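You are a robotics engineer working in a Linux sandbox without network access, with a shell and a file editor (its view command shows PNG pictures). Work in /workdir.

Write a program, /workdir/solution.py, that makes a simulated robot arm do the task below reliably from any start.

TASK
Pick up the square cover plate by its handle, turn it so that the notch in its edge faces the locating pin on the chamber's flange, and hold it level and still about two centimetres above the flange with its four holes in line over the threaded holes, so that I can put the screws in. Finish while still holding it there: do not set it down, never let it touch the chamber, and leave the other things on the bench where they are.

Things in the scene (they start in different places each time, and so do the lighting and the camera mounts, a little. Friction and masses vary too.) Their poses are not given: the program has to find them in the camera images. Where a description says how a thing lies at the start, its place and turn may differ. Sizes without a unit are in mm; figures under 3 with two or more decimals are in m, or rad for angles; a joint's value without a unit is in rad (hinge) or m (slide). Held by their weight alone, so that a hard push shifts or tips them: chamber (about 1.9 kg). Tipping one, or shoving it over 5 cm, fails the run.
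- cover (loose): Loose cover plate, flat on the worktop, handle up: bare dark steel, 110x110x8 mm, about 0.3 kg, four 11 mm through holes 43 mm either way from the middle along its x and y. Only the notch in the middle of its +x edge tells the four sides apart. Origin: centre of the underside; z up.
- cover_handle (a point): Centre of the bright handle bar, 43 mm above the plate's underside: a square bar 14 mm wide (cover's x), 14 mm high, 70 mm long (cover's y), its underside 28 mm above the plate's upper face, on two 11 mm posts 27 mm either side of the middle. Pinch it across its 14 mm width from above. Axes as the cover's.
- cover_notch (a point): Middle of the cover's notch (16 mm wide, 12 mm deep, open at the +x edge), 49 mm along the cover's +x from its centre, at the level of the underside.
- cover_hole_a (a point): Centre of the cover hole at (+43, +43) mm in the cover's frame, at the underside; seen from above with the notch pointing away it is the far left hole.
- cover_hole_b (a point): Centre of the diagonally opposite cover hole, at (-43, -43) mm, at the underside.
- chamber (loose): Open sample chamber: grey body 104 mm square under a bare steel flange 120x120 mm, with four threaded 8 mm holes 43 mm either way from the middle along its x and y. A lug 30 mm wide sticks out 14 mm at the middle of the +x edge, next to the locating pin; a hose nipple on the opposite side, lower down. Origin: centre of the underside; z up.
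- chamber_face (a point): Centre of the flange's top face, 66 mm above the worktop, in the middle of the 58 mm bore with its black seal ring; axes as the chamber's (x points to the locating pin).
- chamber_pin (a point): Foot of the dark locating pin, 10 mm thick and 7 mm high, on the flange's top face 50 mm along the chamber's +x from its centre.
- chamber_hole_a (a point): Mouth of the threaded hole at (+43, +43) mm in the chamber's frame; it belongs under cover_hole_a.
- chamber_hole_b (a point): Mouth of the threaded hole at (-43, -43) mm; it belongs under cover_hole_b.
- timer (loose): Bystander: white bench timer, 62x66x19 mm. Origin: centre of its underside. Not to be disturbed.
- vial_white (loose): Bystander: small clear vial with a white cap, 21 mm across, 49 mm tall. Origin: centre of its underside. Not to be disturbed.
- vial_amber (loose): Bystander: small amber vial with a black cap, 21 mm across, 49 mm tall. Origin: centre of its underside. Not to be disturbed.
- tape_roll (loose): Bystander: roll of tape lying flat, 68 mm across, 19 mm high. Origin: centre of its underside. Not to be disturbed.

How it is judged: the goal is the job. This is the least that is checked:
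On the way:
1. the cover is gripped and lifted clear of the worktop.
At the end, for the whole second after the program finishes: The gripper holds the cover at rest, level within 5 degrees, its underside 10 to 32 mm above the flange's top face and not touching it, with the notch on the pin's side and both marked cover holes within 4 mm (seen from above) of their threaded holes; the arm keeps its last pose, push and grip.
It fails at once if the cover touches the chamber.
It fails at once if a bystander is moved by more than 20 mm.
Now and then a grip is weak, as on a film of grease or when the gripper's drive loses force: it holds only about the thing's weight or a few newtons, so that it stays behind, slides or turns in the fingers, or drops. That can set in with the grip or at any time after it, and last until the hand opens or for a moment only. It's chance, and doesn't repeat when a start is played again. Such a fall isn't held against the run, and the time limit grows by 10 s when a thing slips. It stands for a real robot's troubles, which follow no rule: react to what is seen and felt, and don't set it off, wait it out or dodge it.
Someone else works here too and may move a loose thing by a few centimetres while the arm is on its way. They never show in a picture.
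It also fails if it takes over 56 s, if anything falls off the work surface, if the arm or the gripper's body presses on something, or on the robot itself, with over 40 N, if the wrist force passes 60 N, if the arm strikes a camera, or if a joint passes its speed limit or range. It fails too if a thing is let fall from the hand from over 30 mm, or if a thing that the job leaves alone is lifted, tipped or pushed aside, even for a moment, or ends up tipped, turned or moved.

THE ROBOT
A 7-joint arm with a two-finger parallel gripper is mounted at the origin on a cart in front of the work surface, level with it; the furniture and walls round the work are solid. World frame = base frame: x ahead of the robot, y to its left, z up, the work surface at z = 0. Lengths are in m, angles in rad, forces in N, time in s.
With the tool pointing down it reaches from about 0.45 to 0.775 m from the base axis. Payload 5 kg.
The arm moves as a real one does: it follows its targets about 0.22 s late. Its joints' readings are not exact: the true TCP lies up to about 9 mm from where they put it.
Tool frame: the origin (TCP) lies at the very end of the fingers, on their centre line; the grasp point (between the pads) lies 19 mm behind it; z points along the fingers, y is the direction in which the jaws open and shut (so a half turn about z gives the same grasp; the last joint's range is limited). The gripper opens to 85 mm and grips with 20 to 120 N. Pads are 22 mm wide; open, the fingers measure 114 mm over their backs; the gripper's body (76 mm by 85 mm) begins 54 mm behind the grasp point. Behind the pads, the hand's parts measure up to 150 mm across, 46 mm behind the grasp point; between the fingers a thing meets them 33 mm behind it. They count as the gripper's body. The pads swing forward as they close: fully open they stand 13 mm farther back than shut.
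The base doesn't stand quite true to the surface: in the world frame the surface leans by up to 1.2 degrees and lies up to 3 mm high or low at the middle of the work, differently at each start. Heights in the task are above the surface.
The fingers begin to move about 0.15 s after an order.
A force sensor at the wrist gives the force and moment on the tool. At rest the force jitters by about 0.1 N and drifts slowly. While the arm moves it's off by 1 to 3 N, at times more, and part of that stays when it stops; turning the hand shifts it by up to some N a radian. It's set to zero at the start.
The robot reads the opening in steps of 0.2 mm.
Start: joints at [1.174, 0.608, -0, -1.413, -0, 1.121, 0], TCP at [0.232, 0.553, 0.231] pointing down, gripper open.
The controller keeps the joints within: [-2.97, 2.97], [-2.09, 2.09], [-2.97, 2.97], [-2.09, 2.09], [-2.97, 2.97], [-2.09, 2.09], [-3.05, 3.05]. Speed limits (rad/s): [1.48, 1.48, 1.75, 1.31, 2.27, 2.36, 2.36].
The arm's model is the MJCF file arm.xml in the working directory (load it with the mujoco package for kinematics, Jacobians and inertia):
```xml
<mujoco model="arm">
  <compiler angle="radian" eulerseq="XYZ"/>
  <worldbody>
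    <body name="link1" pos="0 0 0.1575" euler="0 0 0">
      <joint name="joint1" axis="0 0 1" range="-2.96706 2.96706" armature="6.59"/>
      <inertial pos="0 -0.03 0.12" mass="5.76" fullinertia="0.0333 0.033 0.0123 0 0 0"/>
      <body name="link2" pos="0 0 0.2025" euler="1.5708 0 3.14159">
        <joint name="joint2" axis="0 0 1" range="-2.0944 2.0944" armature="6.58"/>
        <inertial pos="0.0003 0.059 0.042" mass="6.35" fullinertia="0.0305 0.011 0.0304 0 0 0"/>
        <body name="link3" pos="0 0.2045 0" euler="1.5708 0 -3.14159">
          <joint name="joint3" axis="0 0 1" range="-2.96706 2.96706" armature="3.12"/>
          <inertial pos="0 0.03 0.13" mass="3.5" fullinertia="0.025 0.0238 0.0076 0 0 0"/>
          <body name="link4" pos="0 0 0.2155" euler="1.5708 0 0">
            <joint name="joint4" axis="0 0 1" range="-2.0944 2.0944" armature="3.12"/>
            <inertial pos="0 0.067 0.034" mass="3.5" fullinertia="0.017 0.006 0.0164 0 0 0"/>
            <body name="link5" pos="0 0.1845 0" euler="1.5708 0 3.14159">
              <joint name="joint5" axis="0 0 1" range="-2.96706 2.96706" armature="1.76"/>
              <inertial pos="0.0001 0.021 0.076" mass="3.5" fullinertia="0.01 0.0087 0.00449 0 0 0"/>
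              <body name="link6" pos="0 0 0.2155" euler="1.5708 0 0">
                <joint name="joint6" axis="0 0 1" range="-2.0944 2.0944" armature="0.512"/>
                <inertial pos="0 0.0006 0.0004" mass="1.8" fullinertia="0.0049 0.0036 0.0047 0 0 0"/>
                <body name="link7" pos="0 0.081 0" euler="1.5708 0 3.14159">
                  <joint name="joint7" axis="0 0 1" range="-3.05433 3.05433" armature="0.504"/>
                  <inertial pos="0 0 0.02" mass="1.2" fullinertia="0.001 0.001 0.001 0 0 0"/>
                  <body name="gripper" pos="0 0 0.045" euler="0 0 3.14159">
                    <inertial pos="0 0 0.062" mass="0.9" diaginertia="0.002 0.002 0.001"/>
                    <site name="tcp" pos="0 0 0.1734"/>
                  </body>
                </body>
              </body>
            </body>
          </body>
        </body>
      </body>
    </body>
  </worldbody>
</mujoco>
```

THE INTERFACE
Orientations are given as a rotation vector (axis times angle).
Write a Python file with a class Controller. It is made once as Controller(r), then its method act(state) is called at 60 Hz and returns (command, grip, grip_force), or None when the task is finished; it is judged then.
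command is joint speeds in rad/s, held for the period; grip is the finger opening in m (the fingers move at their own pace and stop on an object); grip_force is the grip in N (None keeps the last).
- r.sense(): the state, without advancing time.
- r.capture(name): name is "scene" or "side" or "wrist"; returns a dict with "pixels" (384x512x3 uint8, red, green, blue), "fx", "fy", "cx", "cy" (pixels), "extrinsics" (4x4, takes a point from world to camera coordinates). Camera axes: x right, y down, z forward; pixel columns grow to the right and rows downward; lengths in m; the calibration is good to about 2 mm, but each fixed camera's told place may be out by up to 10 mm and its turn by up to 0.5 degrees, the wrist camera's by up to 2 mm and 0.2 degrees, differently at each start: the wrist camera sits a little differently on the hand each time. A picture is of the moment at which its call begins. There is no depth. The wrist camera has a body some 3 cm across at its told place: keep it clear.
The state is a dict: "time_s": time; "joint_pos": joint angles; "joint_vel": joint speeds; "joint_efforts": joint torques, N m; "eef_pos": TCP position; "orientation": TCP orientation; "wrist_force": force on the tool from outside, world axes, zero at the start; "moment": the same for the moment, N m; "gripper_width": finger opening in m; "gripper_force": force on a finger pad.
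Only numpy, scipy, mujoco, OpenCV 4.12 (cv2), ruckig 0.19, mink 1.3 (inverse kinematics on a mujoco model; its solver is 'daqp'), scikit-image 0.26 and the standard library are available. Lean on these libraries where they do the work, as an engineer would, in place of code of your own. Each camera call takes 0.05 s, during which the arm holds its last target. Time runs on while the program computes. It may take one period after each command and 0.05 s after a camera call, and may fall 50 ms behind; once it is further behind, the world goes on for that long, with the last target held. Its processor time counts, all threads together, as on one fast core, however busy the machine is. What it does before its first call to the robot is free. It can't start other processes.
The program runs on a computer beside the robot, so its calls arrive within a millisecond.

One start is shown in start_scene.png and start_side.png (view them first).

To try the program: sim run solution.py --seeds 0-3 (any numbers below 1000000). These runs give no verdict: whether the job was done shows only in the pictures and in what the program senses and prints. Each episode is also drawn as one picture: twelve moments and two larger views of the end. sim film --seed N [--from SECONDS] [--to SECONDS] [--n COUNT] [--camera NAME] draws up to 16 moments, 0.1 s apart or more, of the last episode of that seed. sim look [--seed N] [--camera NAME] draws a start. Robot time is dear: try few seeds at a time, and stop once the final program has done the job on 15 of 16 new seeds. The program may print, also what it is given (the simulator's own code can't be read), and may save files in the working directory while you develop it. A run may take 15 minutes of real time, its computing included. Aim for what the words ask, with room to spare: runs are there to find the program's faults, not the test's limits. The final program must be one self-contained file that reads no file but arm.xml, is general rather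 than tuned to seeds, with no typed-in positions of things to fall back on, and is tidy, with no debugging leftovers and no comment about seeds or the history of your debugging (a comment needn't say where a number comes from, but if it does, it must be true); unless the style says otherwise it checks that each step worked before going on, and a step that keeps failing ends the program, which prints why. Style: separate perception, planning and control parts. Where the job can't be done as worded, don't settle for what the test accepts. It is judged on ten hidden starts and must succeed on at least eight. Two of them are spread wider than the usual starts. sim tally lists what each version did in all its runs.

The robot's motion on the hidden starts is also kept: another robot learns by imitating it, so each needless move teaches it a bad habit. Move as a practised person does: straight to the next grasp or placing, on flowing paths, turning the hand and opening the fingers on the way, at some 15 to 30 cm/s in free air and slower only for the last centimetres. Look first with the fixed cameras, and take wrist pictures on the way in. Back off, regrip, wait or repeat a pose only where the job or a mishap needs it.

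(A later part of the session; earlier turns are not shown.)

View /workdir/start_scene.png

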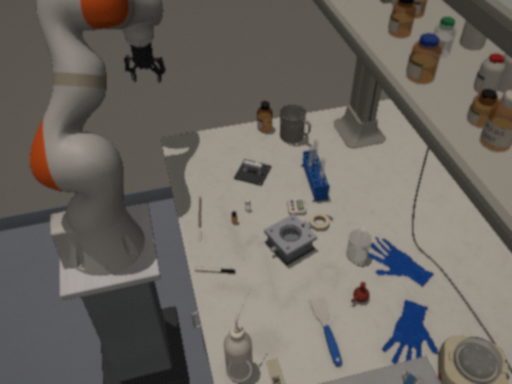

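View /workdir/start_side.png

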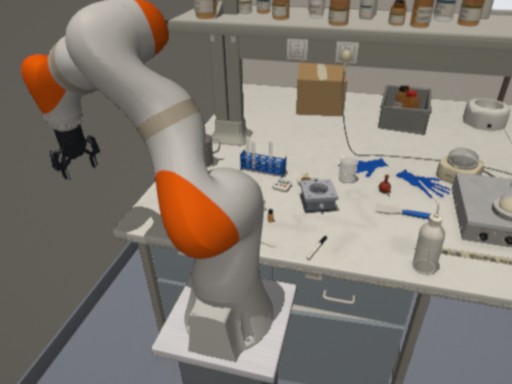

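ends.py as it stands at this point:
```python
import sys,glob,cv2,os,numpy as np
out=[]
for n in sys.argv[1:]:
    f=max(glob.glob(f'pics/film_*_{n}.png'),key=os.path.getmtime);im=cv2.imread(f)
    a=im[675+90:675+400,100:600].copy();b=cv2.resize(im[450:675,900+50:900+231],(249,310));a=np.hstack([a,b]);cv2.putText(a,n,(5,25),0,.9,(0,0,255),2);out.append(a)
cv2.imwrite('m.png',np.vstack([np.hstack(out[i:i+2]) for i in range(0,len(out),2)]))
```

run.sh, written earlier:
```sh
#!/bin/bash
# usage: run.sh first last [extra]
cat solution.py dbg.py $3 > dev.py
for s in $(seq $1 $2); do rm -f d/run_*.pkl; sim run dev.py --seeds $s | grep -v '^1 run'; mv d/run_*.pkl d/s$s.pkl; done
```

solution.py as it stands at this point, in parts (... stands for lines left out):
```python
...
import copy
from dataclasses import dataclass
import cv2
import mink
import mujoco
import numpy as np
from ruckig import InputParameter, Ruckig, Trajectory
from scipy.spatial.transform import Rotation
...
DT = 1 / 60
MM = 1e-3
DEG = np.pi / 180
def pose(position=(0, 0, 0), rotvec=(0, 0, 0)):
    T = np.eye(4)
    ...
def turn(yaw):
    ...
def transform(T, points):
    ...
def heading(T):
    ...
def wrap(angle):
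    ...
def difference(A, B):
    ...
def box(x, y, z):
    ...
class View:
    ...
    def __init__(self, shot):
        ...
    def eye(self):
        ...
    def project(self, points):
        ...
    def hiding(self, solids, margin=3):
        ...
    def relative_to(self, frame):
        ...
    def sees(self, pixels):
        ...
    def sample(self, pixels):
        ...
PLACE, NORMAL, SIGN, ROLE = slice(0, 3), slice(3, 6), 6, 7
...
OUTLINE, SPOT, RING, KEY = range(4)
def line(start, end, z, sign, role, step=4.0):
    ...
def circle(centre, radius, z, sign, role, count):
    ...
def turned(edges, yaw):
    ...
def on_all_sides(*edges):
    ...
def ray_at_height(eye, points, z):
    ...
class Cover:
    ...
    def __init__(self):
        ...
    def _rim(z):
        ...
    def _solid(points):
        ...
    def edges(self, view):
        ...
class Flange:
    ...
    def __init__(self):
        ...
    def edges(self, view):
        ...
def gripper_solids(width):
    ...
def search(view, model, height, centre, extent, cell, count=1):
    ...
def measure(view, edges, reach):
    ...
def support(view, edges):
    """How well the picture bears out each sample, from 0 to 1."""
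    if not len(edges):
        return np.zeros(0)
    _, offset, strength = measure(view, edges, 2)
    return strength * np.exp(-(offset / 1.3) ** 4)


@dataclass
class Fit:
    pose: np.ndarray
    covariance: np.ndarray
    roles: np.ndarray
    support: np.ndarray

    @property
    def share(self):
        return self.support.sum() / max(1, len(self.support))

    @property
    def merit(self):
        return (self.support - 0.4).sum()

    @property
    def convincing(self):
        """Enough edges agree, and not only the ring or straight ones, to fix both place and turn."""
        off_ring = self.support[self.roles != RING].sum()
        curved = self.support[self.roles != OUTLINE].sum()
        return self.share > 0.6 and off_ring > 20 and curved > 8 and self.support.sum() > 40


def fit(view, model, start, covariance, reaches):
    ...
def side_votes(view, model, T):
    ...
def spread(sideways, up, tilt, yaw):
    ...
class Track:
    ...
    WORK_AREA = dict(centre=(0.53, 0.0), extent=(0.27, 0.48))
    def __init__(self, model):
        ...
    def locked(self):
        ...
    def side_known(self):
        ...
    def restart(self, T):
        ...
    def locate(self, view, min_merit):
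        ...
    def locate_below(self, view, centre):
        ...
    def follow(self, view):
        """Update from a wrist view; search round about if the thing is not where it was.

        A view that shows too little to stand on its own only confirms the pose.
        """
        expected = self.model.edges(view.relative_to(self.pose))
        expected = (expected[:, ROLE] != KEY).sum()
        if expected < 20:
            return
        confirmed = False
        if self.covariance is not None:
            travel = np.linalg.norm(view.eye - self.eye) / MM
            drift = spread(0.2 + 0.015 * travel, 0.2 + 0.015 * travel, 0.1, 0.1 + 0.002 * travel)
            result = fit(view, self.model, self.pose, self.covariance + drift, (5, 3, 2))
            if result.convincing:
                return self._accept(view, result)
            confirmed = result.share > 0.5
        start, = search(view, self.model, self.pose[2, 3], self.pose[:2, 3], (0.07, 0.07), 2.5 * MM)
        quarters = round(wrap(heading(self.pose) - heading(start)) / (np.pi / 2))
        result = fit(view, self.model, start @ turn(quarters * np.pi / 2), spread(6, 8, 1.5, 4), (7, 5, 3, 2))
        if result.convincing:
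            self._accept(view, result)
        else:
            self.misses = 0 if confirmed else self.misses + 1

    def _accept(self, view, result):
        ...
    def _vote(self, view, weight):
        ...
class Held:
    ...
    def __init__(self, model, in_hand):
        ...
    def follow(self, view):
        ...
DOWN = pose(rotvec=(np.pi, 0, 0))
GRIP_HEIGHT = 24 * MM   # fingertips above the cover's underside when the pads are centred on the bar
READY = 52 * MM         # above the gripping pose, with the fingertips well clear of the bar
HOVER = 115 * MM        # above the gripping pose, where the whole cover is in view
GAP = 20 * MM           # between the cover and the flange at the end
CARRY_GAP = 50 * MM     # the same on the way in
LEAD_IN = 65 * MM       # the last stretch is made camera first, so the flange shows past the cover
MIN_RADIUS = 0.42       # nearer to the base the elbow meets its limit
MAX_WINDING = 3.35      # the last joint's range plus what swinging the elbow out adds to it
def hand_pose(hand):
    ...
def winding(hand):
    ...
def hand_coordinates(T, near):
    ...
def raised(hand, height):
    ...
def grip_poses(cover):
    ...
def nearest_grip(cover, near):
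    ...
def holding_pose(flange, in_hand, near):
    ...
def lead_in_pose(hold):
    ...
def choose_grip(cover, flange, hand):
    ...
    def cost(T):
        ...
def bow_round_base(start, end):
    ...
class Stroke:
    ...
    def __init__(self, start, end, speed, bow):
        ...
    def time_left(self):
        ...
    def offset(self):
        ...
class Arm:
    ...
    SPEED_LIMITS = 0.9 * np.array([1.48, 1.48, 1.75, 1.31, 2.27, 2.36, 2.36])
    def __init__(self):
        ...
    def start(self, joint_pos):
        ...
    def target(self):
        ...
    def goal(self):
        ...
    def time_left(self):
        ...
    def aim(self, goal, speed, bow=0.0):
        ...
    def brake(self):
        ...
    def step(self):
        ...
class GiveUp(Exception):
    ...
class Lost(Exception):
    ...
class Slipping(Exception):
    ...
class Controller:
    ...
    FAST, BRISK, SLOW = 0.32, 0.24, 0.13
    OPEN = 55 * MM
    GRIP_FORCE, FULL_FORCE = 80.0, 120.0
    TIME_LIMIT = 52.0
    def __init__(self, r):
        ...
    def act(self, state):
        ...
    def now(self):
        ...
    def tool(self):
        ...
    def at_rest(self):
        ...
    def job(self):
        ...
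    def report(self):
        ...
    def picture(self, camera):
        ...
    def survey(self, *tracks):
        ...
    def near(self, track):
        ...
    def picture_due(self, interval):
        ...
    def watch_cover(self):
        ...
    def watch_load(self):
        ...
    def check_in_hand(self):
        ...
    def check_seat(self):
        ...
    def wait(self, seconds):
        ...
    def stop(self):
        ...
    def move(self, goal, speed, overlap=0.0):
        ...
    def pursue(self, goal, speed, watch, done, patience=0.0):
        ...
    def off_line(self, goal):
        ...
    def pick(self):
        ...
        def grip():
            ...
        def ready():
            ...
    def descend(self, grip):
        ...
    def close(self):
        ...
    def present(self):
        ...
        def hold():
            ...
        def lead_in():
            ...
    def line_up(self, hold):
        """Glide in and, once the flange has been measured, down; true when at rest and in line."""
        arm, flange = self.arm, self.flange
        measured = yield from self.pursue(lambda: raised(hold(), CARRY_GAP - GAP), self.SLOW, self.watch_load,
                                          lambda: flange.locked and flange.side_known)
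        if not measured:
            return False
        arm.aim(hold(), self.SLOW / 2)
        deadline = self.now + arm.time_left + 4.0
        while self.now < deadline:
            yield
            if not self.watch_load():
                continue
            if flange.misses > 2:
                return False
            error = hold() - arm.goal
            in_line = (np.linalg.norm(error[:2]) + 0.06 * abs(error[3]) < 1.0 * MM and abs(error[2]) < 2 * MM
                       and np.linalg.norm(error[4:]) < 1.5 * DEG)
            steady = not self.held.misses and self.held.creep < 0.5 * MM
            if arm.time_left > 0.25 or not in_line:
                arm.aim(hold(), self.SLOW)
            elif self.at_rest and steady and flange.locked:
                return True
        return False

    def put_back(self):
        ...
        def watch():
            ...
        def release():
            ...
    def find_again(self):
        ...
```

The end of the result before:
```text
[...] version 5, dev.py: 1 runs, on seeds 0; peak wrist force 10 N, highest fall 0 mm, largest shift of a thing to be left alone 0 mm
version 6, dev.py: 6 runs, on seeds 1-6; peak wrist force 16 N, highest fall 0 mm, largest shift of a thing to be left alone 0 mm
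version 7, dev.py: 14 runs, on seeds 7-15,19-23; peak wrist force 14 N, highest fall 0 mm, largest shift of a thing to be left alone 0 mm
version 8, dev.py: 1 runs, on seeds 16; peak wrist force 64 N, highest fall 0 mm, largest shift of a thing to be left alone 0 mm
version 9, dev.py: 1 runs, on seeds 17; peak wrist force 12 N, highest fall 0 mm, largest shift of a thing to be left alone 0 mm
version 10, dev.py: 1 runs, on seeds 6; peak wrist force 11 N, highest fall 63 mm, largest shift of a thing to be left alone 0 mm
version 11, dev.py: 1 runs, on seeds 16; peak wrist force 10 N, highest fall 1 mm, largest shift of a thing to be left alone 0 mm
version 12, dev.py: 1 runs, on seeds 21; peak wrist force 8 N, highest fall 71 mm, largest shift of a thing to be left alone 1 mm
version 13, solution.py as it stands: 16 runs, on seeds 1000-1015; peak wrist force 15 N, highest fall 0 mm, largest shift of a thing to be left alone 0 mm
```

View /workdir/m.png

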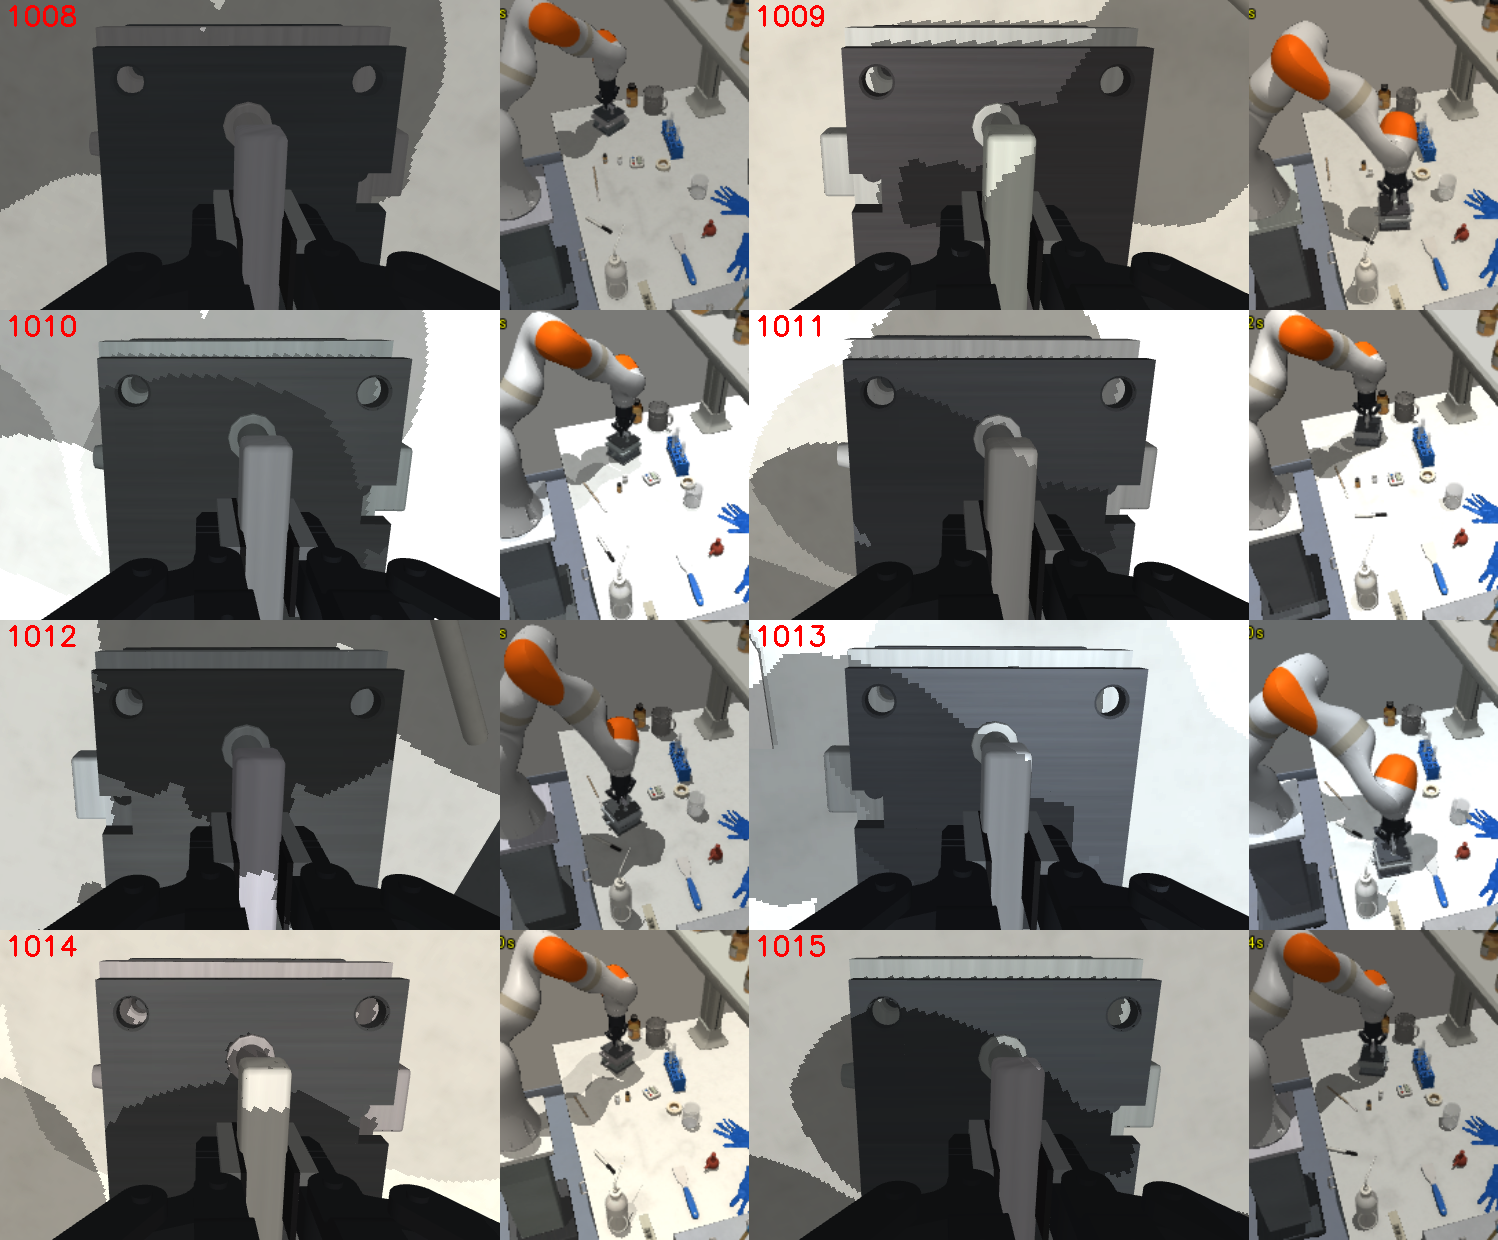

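```bash
cd /workdir; sim film --seed 1011 --from 6.9 --to 11.9 --n 16 --camera wrist
```

```text
picture: /workdir/pics/part_1_1011.png
```

View /workdir/pics/part_1_1011.png

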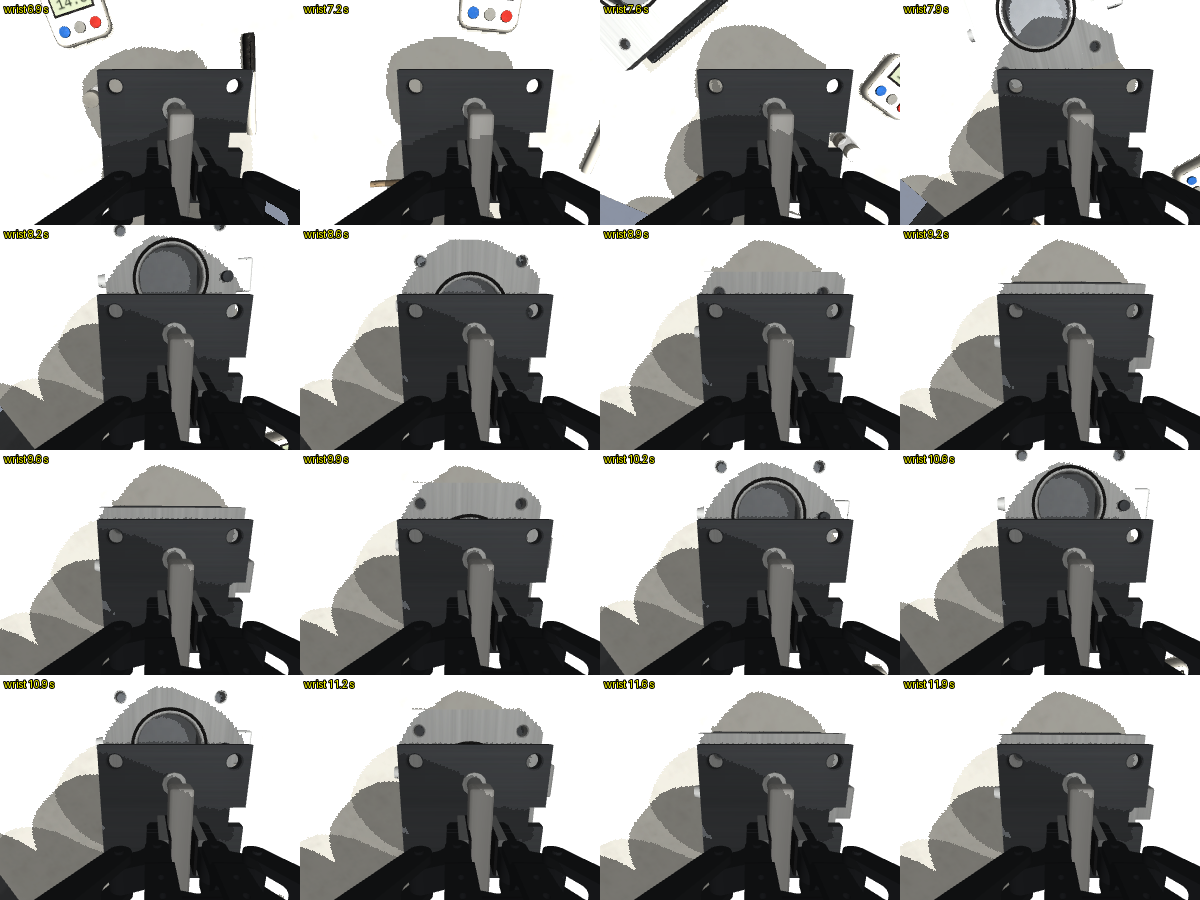

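```bash
cd /workdir; cp solution.py solution_v13.txt; python - <<'E'
s=open('solution.py').read()
def rep(a,b):
    global s
    assert s.count(a)==1,(s.count(a),a)
    s=s.replace(a,b)
rep('''    @property
    def convincing(self):''','''    def agrees(self, least):
        """This share of the edges is found, or most of the round ones if the outline is washed out."""
        curved = self.support[self.roles != OUTLINE]
        return self.share > least or (len(curved) >= 20 and curved.mean() > least + 0.1)

    @property
    def convincing(self):''')
rep("return self.share > 0.6 and off_ring > 20 and","return self.agrees(0.6) and off_ring > 16 and")
rep("confirmed = result.share > 0.5","confirmed = result.agrees(0.5)")
rep("if flange.misses > 2:","if flange.misses > 2 and self.at_rest:")
open('solution.py','w').write(s)
E
./run.sh 1011 1011; python show.py 1011 7.2 13 | cut -c1-170
# replay the logged wrist pictures of earlier runs through the changed tracker
cat > replay.py <<'E'
import pickle,glob
from solution import *
for f in sorted(glob.glob('d/s[0-9]*.pkl')):
    log,pics=pickle.load(open(f,'rb'));fl=Track(Flange());fl.restart(pics[0]['flange']);cv=Track(Cover());cv.restart(pics[0]['cover']);seq='';dc=None;e=[]
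    for p in pics[1:]:
        st=p['st'];tool=pose(st['eef_pos'],st['orientation']);v=View(p['shot']).hiding([transform(tool,s) for s in gripper_solids(st['gripper_width'])])
        if p['held'] is None:
            if dc is None:
                cv.follow(v)
                if cv.locked and p['cl']:e.append(np.linalg.norm(difference(cv.pose,p['cover'])[:3])*1e3)
            continue
        dc=1;o=fl.pose;fl.follow(v.hiding([transform(tool@p['held'],s) for s in [Cover.plate]+Cover.handle]))
        if fl.covariance is not None: seq+='U' if fl.pose is not o else 'c' if fl.locked else 'x'
        if fl.pose is not o:e.append(np.linalg.norm(difference(fl.pose,pics[-1]['flange'])[:2])*1e3)
    print(f,seq,'worst %.1f'%max(e),'end %.2f'%e[-1])
E
python replay.py
```

View /workdir/m.png

```text
seed 1011: ran (10.85 s)
  peaks (forces smoothed over 0.04 s; joint_speed as a share of its limit): {'wrist_N': 12.9, 'joint_speed': 0.51}; upsets: ['cover was moved 32 mm at 2.8 s']
  printed:
    9.5 s: holding the cover 20 mm above the flange, its holes within 0.3 mm as the wrist camera measures it.
    END t=9.5 err [ 0.22 -0.14 19.61] yaw 0.04 tilt [-0.22 -0.24] held [-0.29 -1.05 24.29] cpu [ 32.26  32.95  35.31 132.5 ] 0.0
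seed 1011 drawn, picture: /workdir/pics/film_69_1011.png
7.40 [469.6  43.5 140. ] held [-0.4 -1.1 24.3 90.  -0.1 -0.1] 0 fl [534.1 291.8  66.  -22.9  -0.   -0.1] False 0 [ 3.3 -1.2 -2.8 -1.7] 12 F78
7.70 [486.8 121.6 140.1] held [-0.4 -1.1 24.3 89.9 -0.1 -0.1] 0 fl [538.7 270.2  73.3 -23.9  -0.3  -0.2] True 0 [  3.3  -1.2  -8.3 -10.2] 32 F78
7.90 [497.5 171.4 140.1] held [-0.3 -1.1 24.3 90.  -0.  -0.1] 0 fl [538.4 271.   72.2 -23.9  -0.3  -0. ] True 0 [  3.9  -1.2 -18.6 -13.8] 19 F78
8.10 [505.1 204.2 141. ] held [-0.2 -1.1 24.3 90.   0.  -0.1] 0 fl [538.4 271.   72.2 -23.9  -0.3  -0. ] True 0 [  3.9  -1.2 -18.6 -13.8] 28 F78
8.30 [511.8 217.9 140.6] held [-0.3 -1.1 24.3 90.  -0.  -0. ] 0 fl [538.3 270.5  72.3 -23.9  -0.3  -0.2] True 0 [ 11.8  -3.6 -26.5 -13.8] 17 F78
8.50 [519.7 228.8 134.9] held [-0.3 -1.1 24.3 89.9 -0.  -0. ] 0 fl [538.2 270.5  72.3 -23.9  -0.4  -0.3] True 0 [ 11.7  -9.5 -30.  -13.8] 19 F78
8.70 [527.6 244.3 126.2] held [-0.3 -1.1 24.3 89.9 -0.   0. ] 0 fl [538.1 270.6  72.5 -23.9  -0.6  -0.3] True 0 [ 11.7  -9.5 -30.  -13.8] 14 F78
8.90 [534.7 260.  119. ] held [-0.3 -1.1 24.3 90.   0.   0. ] 0 fl [538.1 270.6  72.5 -23.9  -0.6  -0.3] False 1 [ 11.7  -9.5 -30.  -13.8] 35 F78
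9.10 [538.1 268.  116.9] held [-0.3 -1.1 24.3 89.9 -0.   0. ] 0 fl [538.1 270.6  72.5 -23.9  -0.6  -0.3] True 0 [ 11.7  -9.5 -30.  -13.8] 31 F78
9.30 [538.9 269.7 116.5] held [-0.3 -1.1 24.3 89.9 -0.1  0. ] 0 fl [538.1 270.6  72.5 -23.9  -0.6  -0.3] True 0 [ 11.7  -9.5 -30.  -13.8] 32 F78
9.50 [539.  270.  116.4] held [-0.3 -1.  24.3 89.9 -0.   0. ] 0 fl [538.1 270.6  72.5 -23.9  -0.6  -0.3] True 0 [ 11.7  -9.5 -30.  -13.8] 33 F78
d/s0.pkl UUUcUUUccccc worst 2.8 end 1.69
d/s1.pkl UcUUUccc worst 0.7 end 0.00
d/s10.pkl UUcUUccc worst 1.2 end 0.00
d/s1011.pkl UUcUUUxccc worst 0.7 end 0.00
d/s11.pkl UUcUUUccc worst 1.5 end 0.33
d/s12.pkl UUcUUUccc worst 1.6 end 0.06
d/s13.pkl UcUUUcccccc worst 0.8 end 0.00
d/s14.pkl UUUUUxc worst 0.8 end 0.00
d/s15.pkl UUUUUxcc worst 0.8 end 0.77
d/s16.pkl UUUUUUUUUUcccccccccccccccccccUUUUUccc worst 1.7 end 0.10
d/s17.pkl UUUUUccccccccUUUUUUUccc worst 1.0 end 0.03
d/s19.pkl UcUUccc worst 0.4 end 0.00
d/s2.pkl UUUUUcc worst 0.5 end 0.00
d/s20.pkl UUUUUccc worst 0.9 end 0.00
d/s21.pkl UUUcUUUcc worst 1.8 end 0.00
d/s22.pkl UUUUcccc worst 0.6 end 0.00
d/s23.pkl UUUcUUUccc worst 1.4 end 0.00
d/s3.pkl UUUUUUUxcc worst 0.8 end 0.05
d/s4.pkl UUUUUUUUUUcc worst 1.2 end 0.03
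d/s5.pkl UUUUUUccc worst 2.4 end 0.05
d/s6.pkl UcUcccc worst 0.2 end 0.00
d/s7.pkl UUUUUUccc worst 1.2 end 0.01
d/s8.pkl UUUUUUUcccc worst 2.1 end 0.12
d/s9.pkl UUUUUUUUUUccc worst 2.4 end 0.00
```

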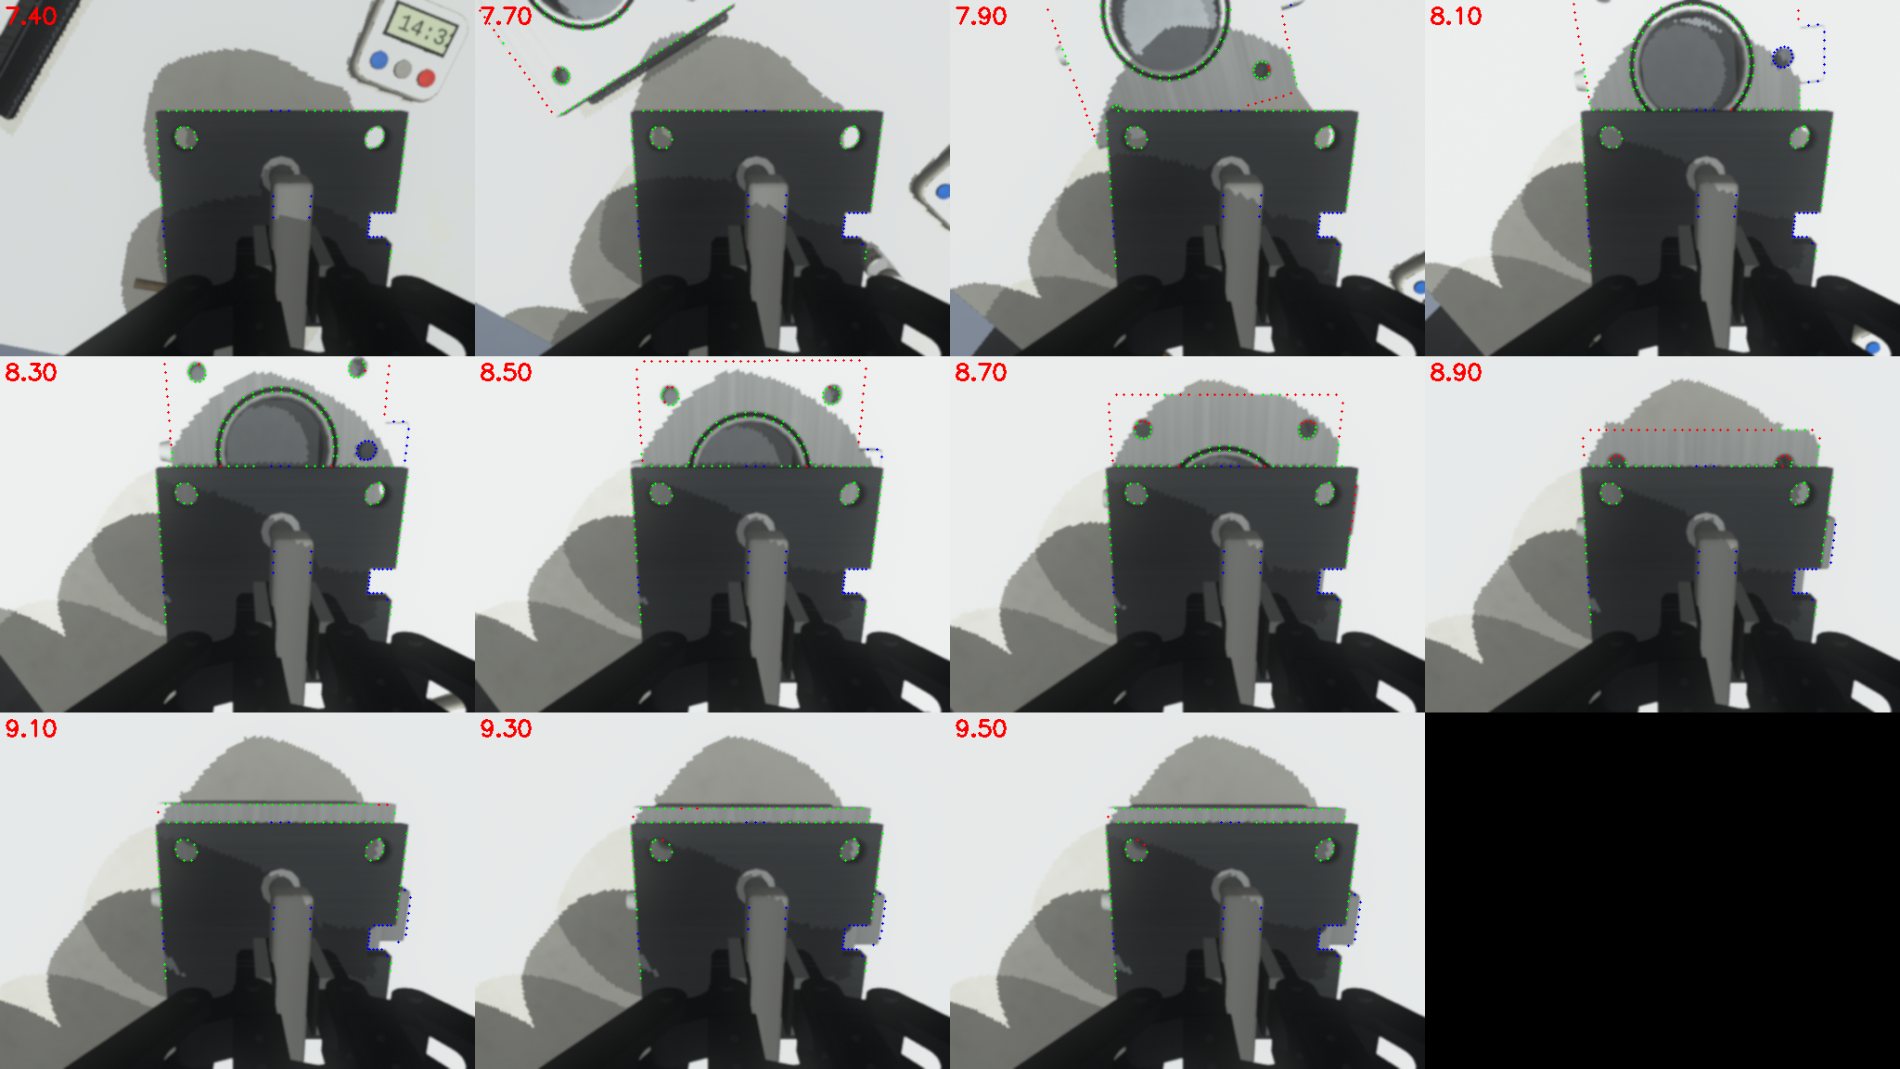

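```bash
cd /workdir; sim run solution.py --seeds 2000-2007 | grep -v 'printed:\|drawn'; python ends.py $(seq 2000 2007)
```

View /workdir/m.png

```text
seed 2000: ran (20.3 s)
  peaks (forces smoothed over 0.04 s; joint_speed as a share of its limit): {'wrist_N': 9.5, 'joint_speed': 0.76}; upsets: ['cover was moved 18 mm at 2.3 s']
    10.0 s: the cover keeps sliding in the fingers; putting it back to grip it again.
    18.9 s: holding the cover 20 mm above the flange, its holes within 0.7 mm as the wrist camera measures it.
seed 2001: ran (12.55 s)
  peaks (forces smoothed over 0.04 s; joint_speed as a share of its limit): {'wrist_N': 10.56, 'joint_speed': 0.47}
    5.5 s: the cover has slid too far in the fingers; putting it back to grip it again.
    5.8 s: the cover has slipped out of the fingers; looking for it.
    11.2 s: holding the cover 20 mm above the flange, its holes within 0.4 mm as the wrist camera measures it.
seed 2002: ran (10.0 s)
  peaks (forces smoothed over 0.04 s; joint_speed as a share of its limit): {'wrist_N': 8.24, 'joint_speed': 0.6}
    8.7 s: holding the cover 20 mm above the flange, its holes within 1.2 mm as the wrist camera measures it.
seed 2003: ran (11.3 s)
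  peaks (forces smoothed over 0.04 s; joint_speed as a share of its limit): {'wrist_N': 10.57, 'joint_speed': 0.73}
    9.9 s: holding the cover 20 mm above the flange, its holes within 0.6 mm as the wrist camera measures it.
seed 2004: ran (10.15 s)
  peaks (forces smoothed over 0.04 s; joint_speed as a share of its limit): {'wrist_N': 11.72, 'joint_speed': 0.59}; upsets: ['cover was moved 35 mm at 2.5 s']
    8.8 s: holding the cover 20 mm above the flange, its holes within 1.3 mm as the wrist camera measures it.
seed 2005: ran (8.18 s)
  peaks (forces smoothed over 0.04 s; joint_speed as a share of its limit): {'wrist_N': 12.84, 'joint_speed': 0.6}; upsets: ['cover was moved 27 mm at 1.4 s']
    6.8 s: holding the cover 20 mm above the flange, its holes within 0.3 mm as the wrist camera measures it.
seed 2006: ran (9.12 s)
  peaks (forces smoothed over 0.04 s; joint_speed as a share of its limit): {'wrist_N': 8.5, 'joint_speed': 0.66}; upsets: ['cover was moved 24 mm at 1.3 s']
    7.8 s: holding the cover 20 mm above the flange, its holes within 0.9 mm as the wrist camera measures it.
seed 2007: ran (14.12 s)
  peaks (forces smoothed over 0.04 s; joint_speed as a share of its limit): {'wrist_N': 8.36, 'joint_speed': 0.51}; upsets: ['cover was moved 34 mm at 2.7 s']
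    6.0 s: the cover has slid too far in the fingers; putting it back to grip it again.
    6.3 s: the cover has slipped out of the fingers; looking for it.
    12.8 s: holding the cover 20 mm above the flange, its holes within 1.1 mm as the wrist camera measures it.
8 run
```

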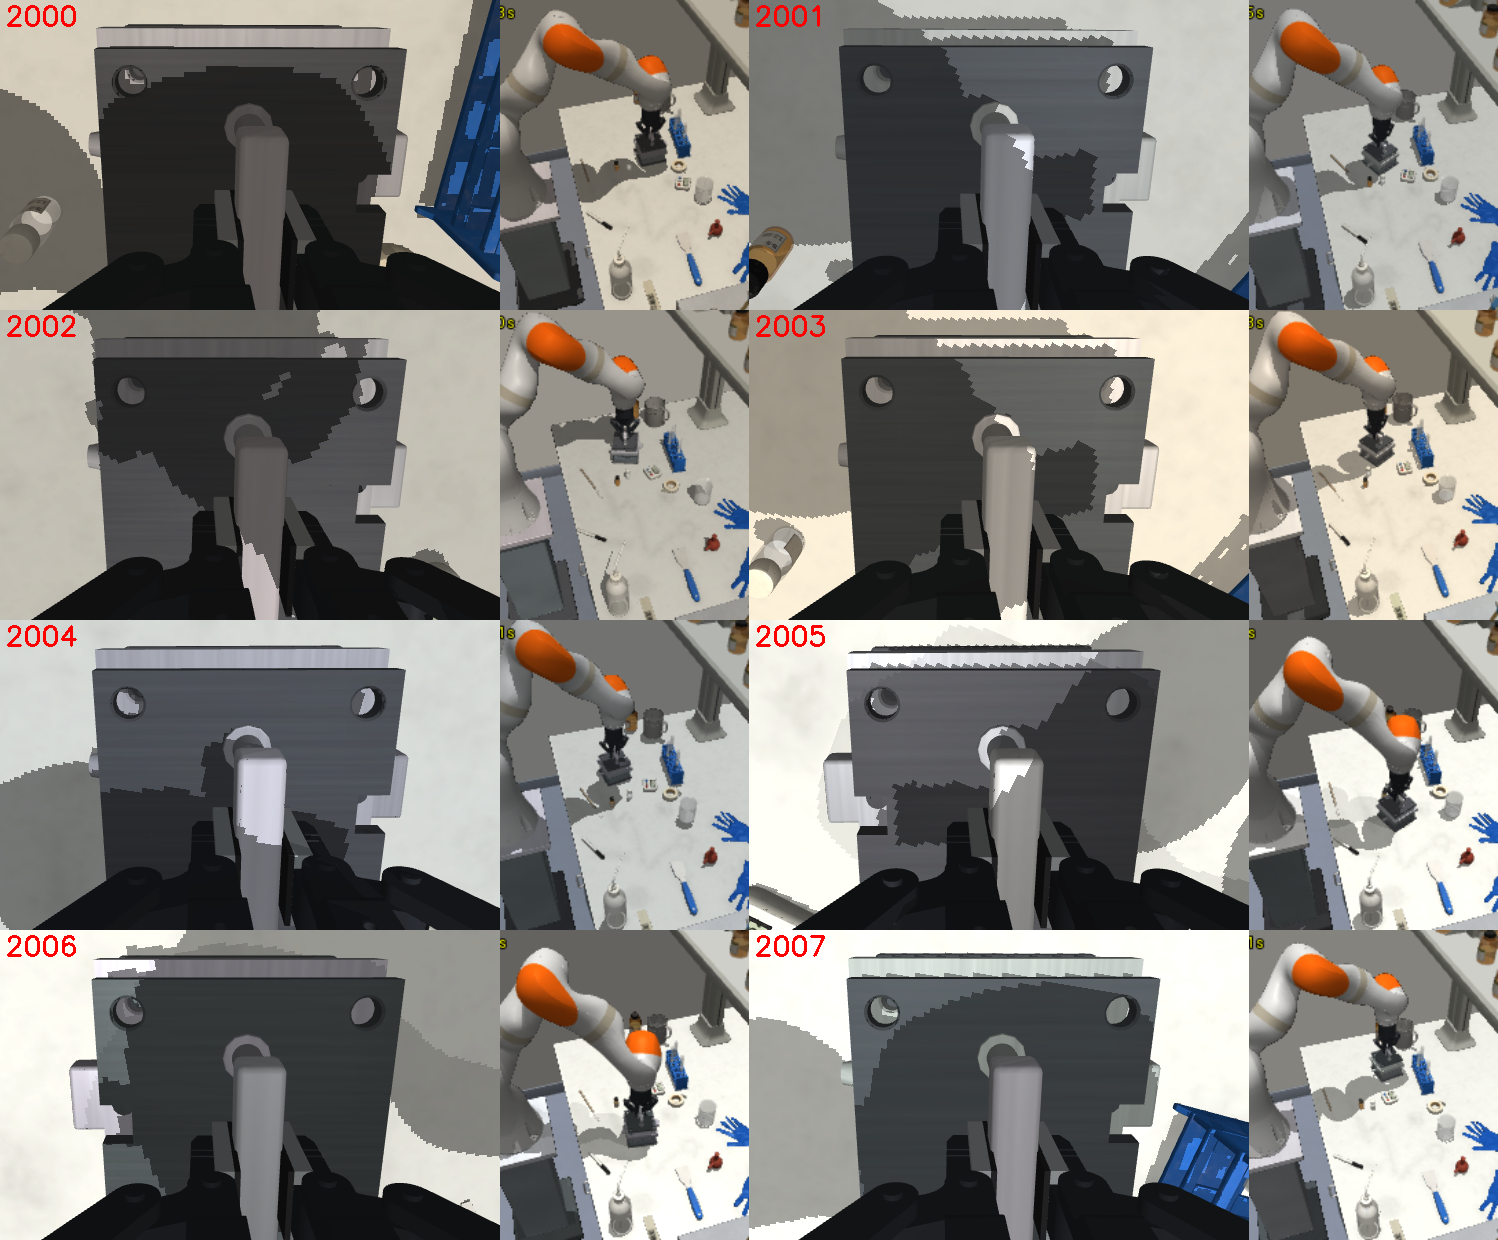

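```bash
cd /workdir; sim run solution.py --seeds 2008-2015 | grep -v 'printed:\|drawn'; python ends.py $(seq 2008 2015); sim tally | tail -2; f=$(sim film --seed 2000 --from 5.5 --to 15 --n 16 --camera wrist | awk '{print $2}'); cp $f m2.png
```

View /workdir/m.png

View /workdir/m2.png

```text
seed 2008: ran (9.48 s)
  peaks (forces smoothed over 0.04 s; joint_speed as a share of its limit): {'wrist_N': 8.86, 'joint_speed': 0.44}
    8.1 s: holding the cover 20 mm above the flange, its holes within 0.8 mm as the wrist camera measures it.
seed 2009: ran (9.62 s)
  peaks (forces smoothed over 0.04 s; joint_speed as a share of its limit): {'wrist_N': 12.01, 'joint_speed': 0.66}; upsets: ['cover was moved 31 mm at 1.7 s']
    8.3 s: holding the cover 20 mm above the flange, its holes within 1.1 mm as the wrist camera measures it.
seed 2010: ran (8.58 s)
  peaks (forces smoothed over 0.04 s; joint_speed as a share of its limit): {'wrist_N': 6.7, 'joint_speed': 0.36}
    7.2 s: holding the cover 20 mm above the flange, its holes within 0.6 mm as the wrist camera measures it.
seed 2011: ran (10.23 s)
  peaks (forces smoothed over 0.04 s; joint_speed as a share of its limit): {'wrist_N': 7.11, 'joint_speed': 0.63}; upsets: ['cover was moved 30 mm at 2.7 s']
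    8.9 s: holding the cover 20 mm above the flange, its holes within 1.0 mm as the wrist camera measures it.
seed 2012: ran (9.67 s)
  peaks (forces smoothed over 0.04 s; joint_speed as a share of its limit): {'wrist_N': 11.13, 'joint_speed': 0.64}
    8.3 s: holding the cover 20 mm above the flange, its holes within 0.4 mm as the wrist camera measures it.
seed 2013: ran (11.67 s)
  peaks (forces smoothed over 0.04 s; joint_speed as a share of its limit): {'wrist_N': 14.29, 'joint_speed': 0.63}; upsets: ['cover was moved 24 mm at 2.7 s']
    10.3 s: holding the cover 20 mm above the flange, its holes within 0.8 mm as the wrist camera measures it.
seed 2014: ran (8.85 s)
  peaks (forces smoothed over 0.04 s; joint_speed as a share of its limit): {'wrist_N': 8.25, 'joint_speed': 0.36}; upsets: ['cover was moved 28 mm at 1.1 s']
    7.5 s: holding the cover 20 mm above the flange, its holes within 0.5 mm as the wrist camera measures it.
seed 2015: ran (11.13 s)
  peaks (forces smoothed over 0.04 s; joint_speed as a share of its limit): {'wrist_N': 10.92, 'joint_speed': 0.64}; upsets: ['cover was moved 31 mm at 2.3 s']
    9.8 s: holding the cover 20 mm above the flange, its holes within 0.6 mm as the wrist camera measures it.
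8 run
version 14, dev.py: 1 runs, on seeds 1011; peak wrist force 13 N, highest fall 0 mm, largest shift of a thing to be left alone 0 mm
version 15, solution.py as it stands: 16 runs, on seeds 2000-2015; peak wrist force 14 N, highest fall 0 mm, largest shift of a thing to be left alone 0 mm
```

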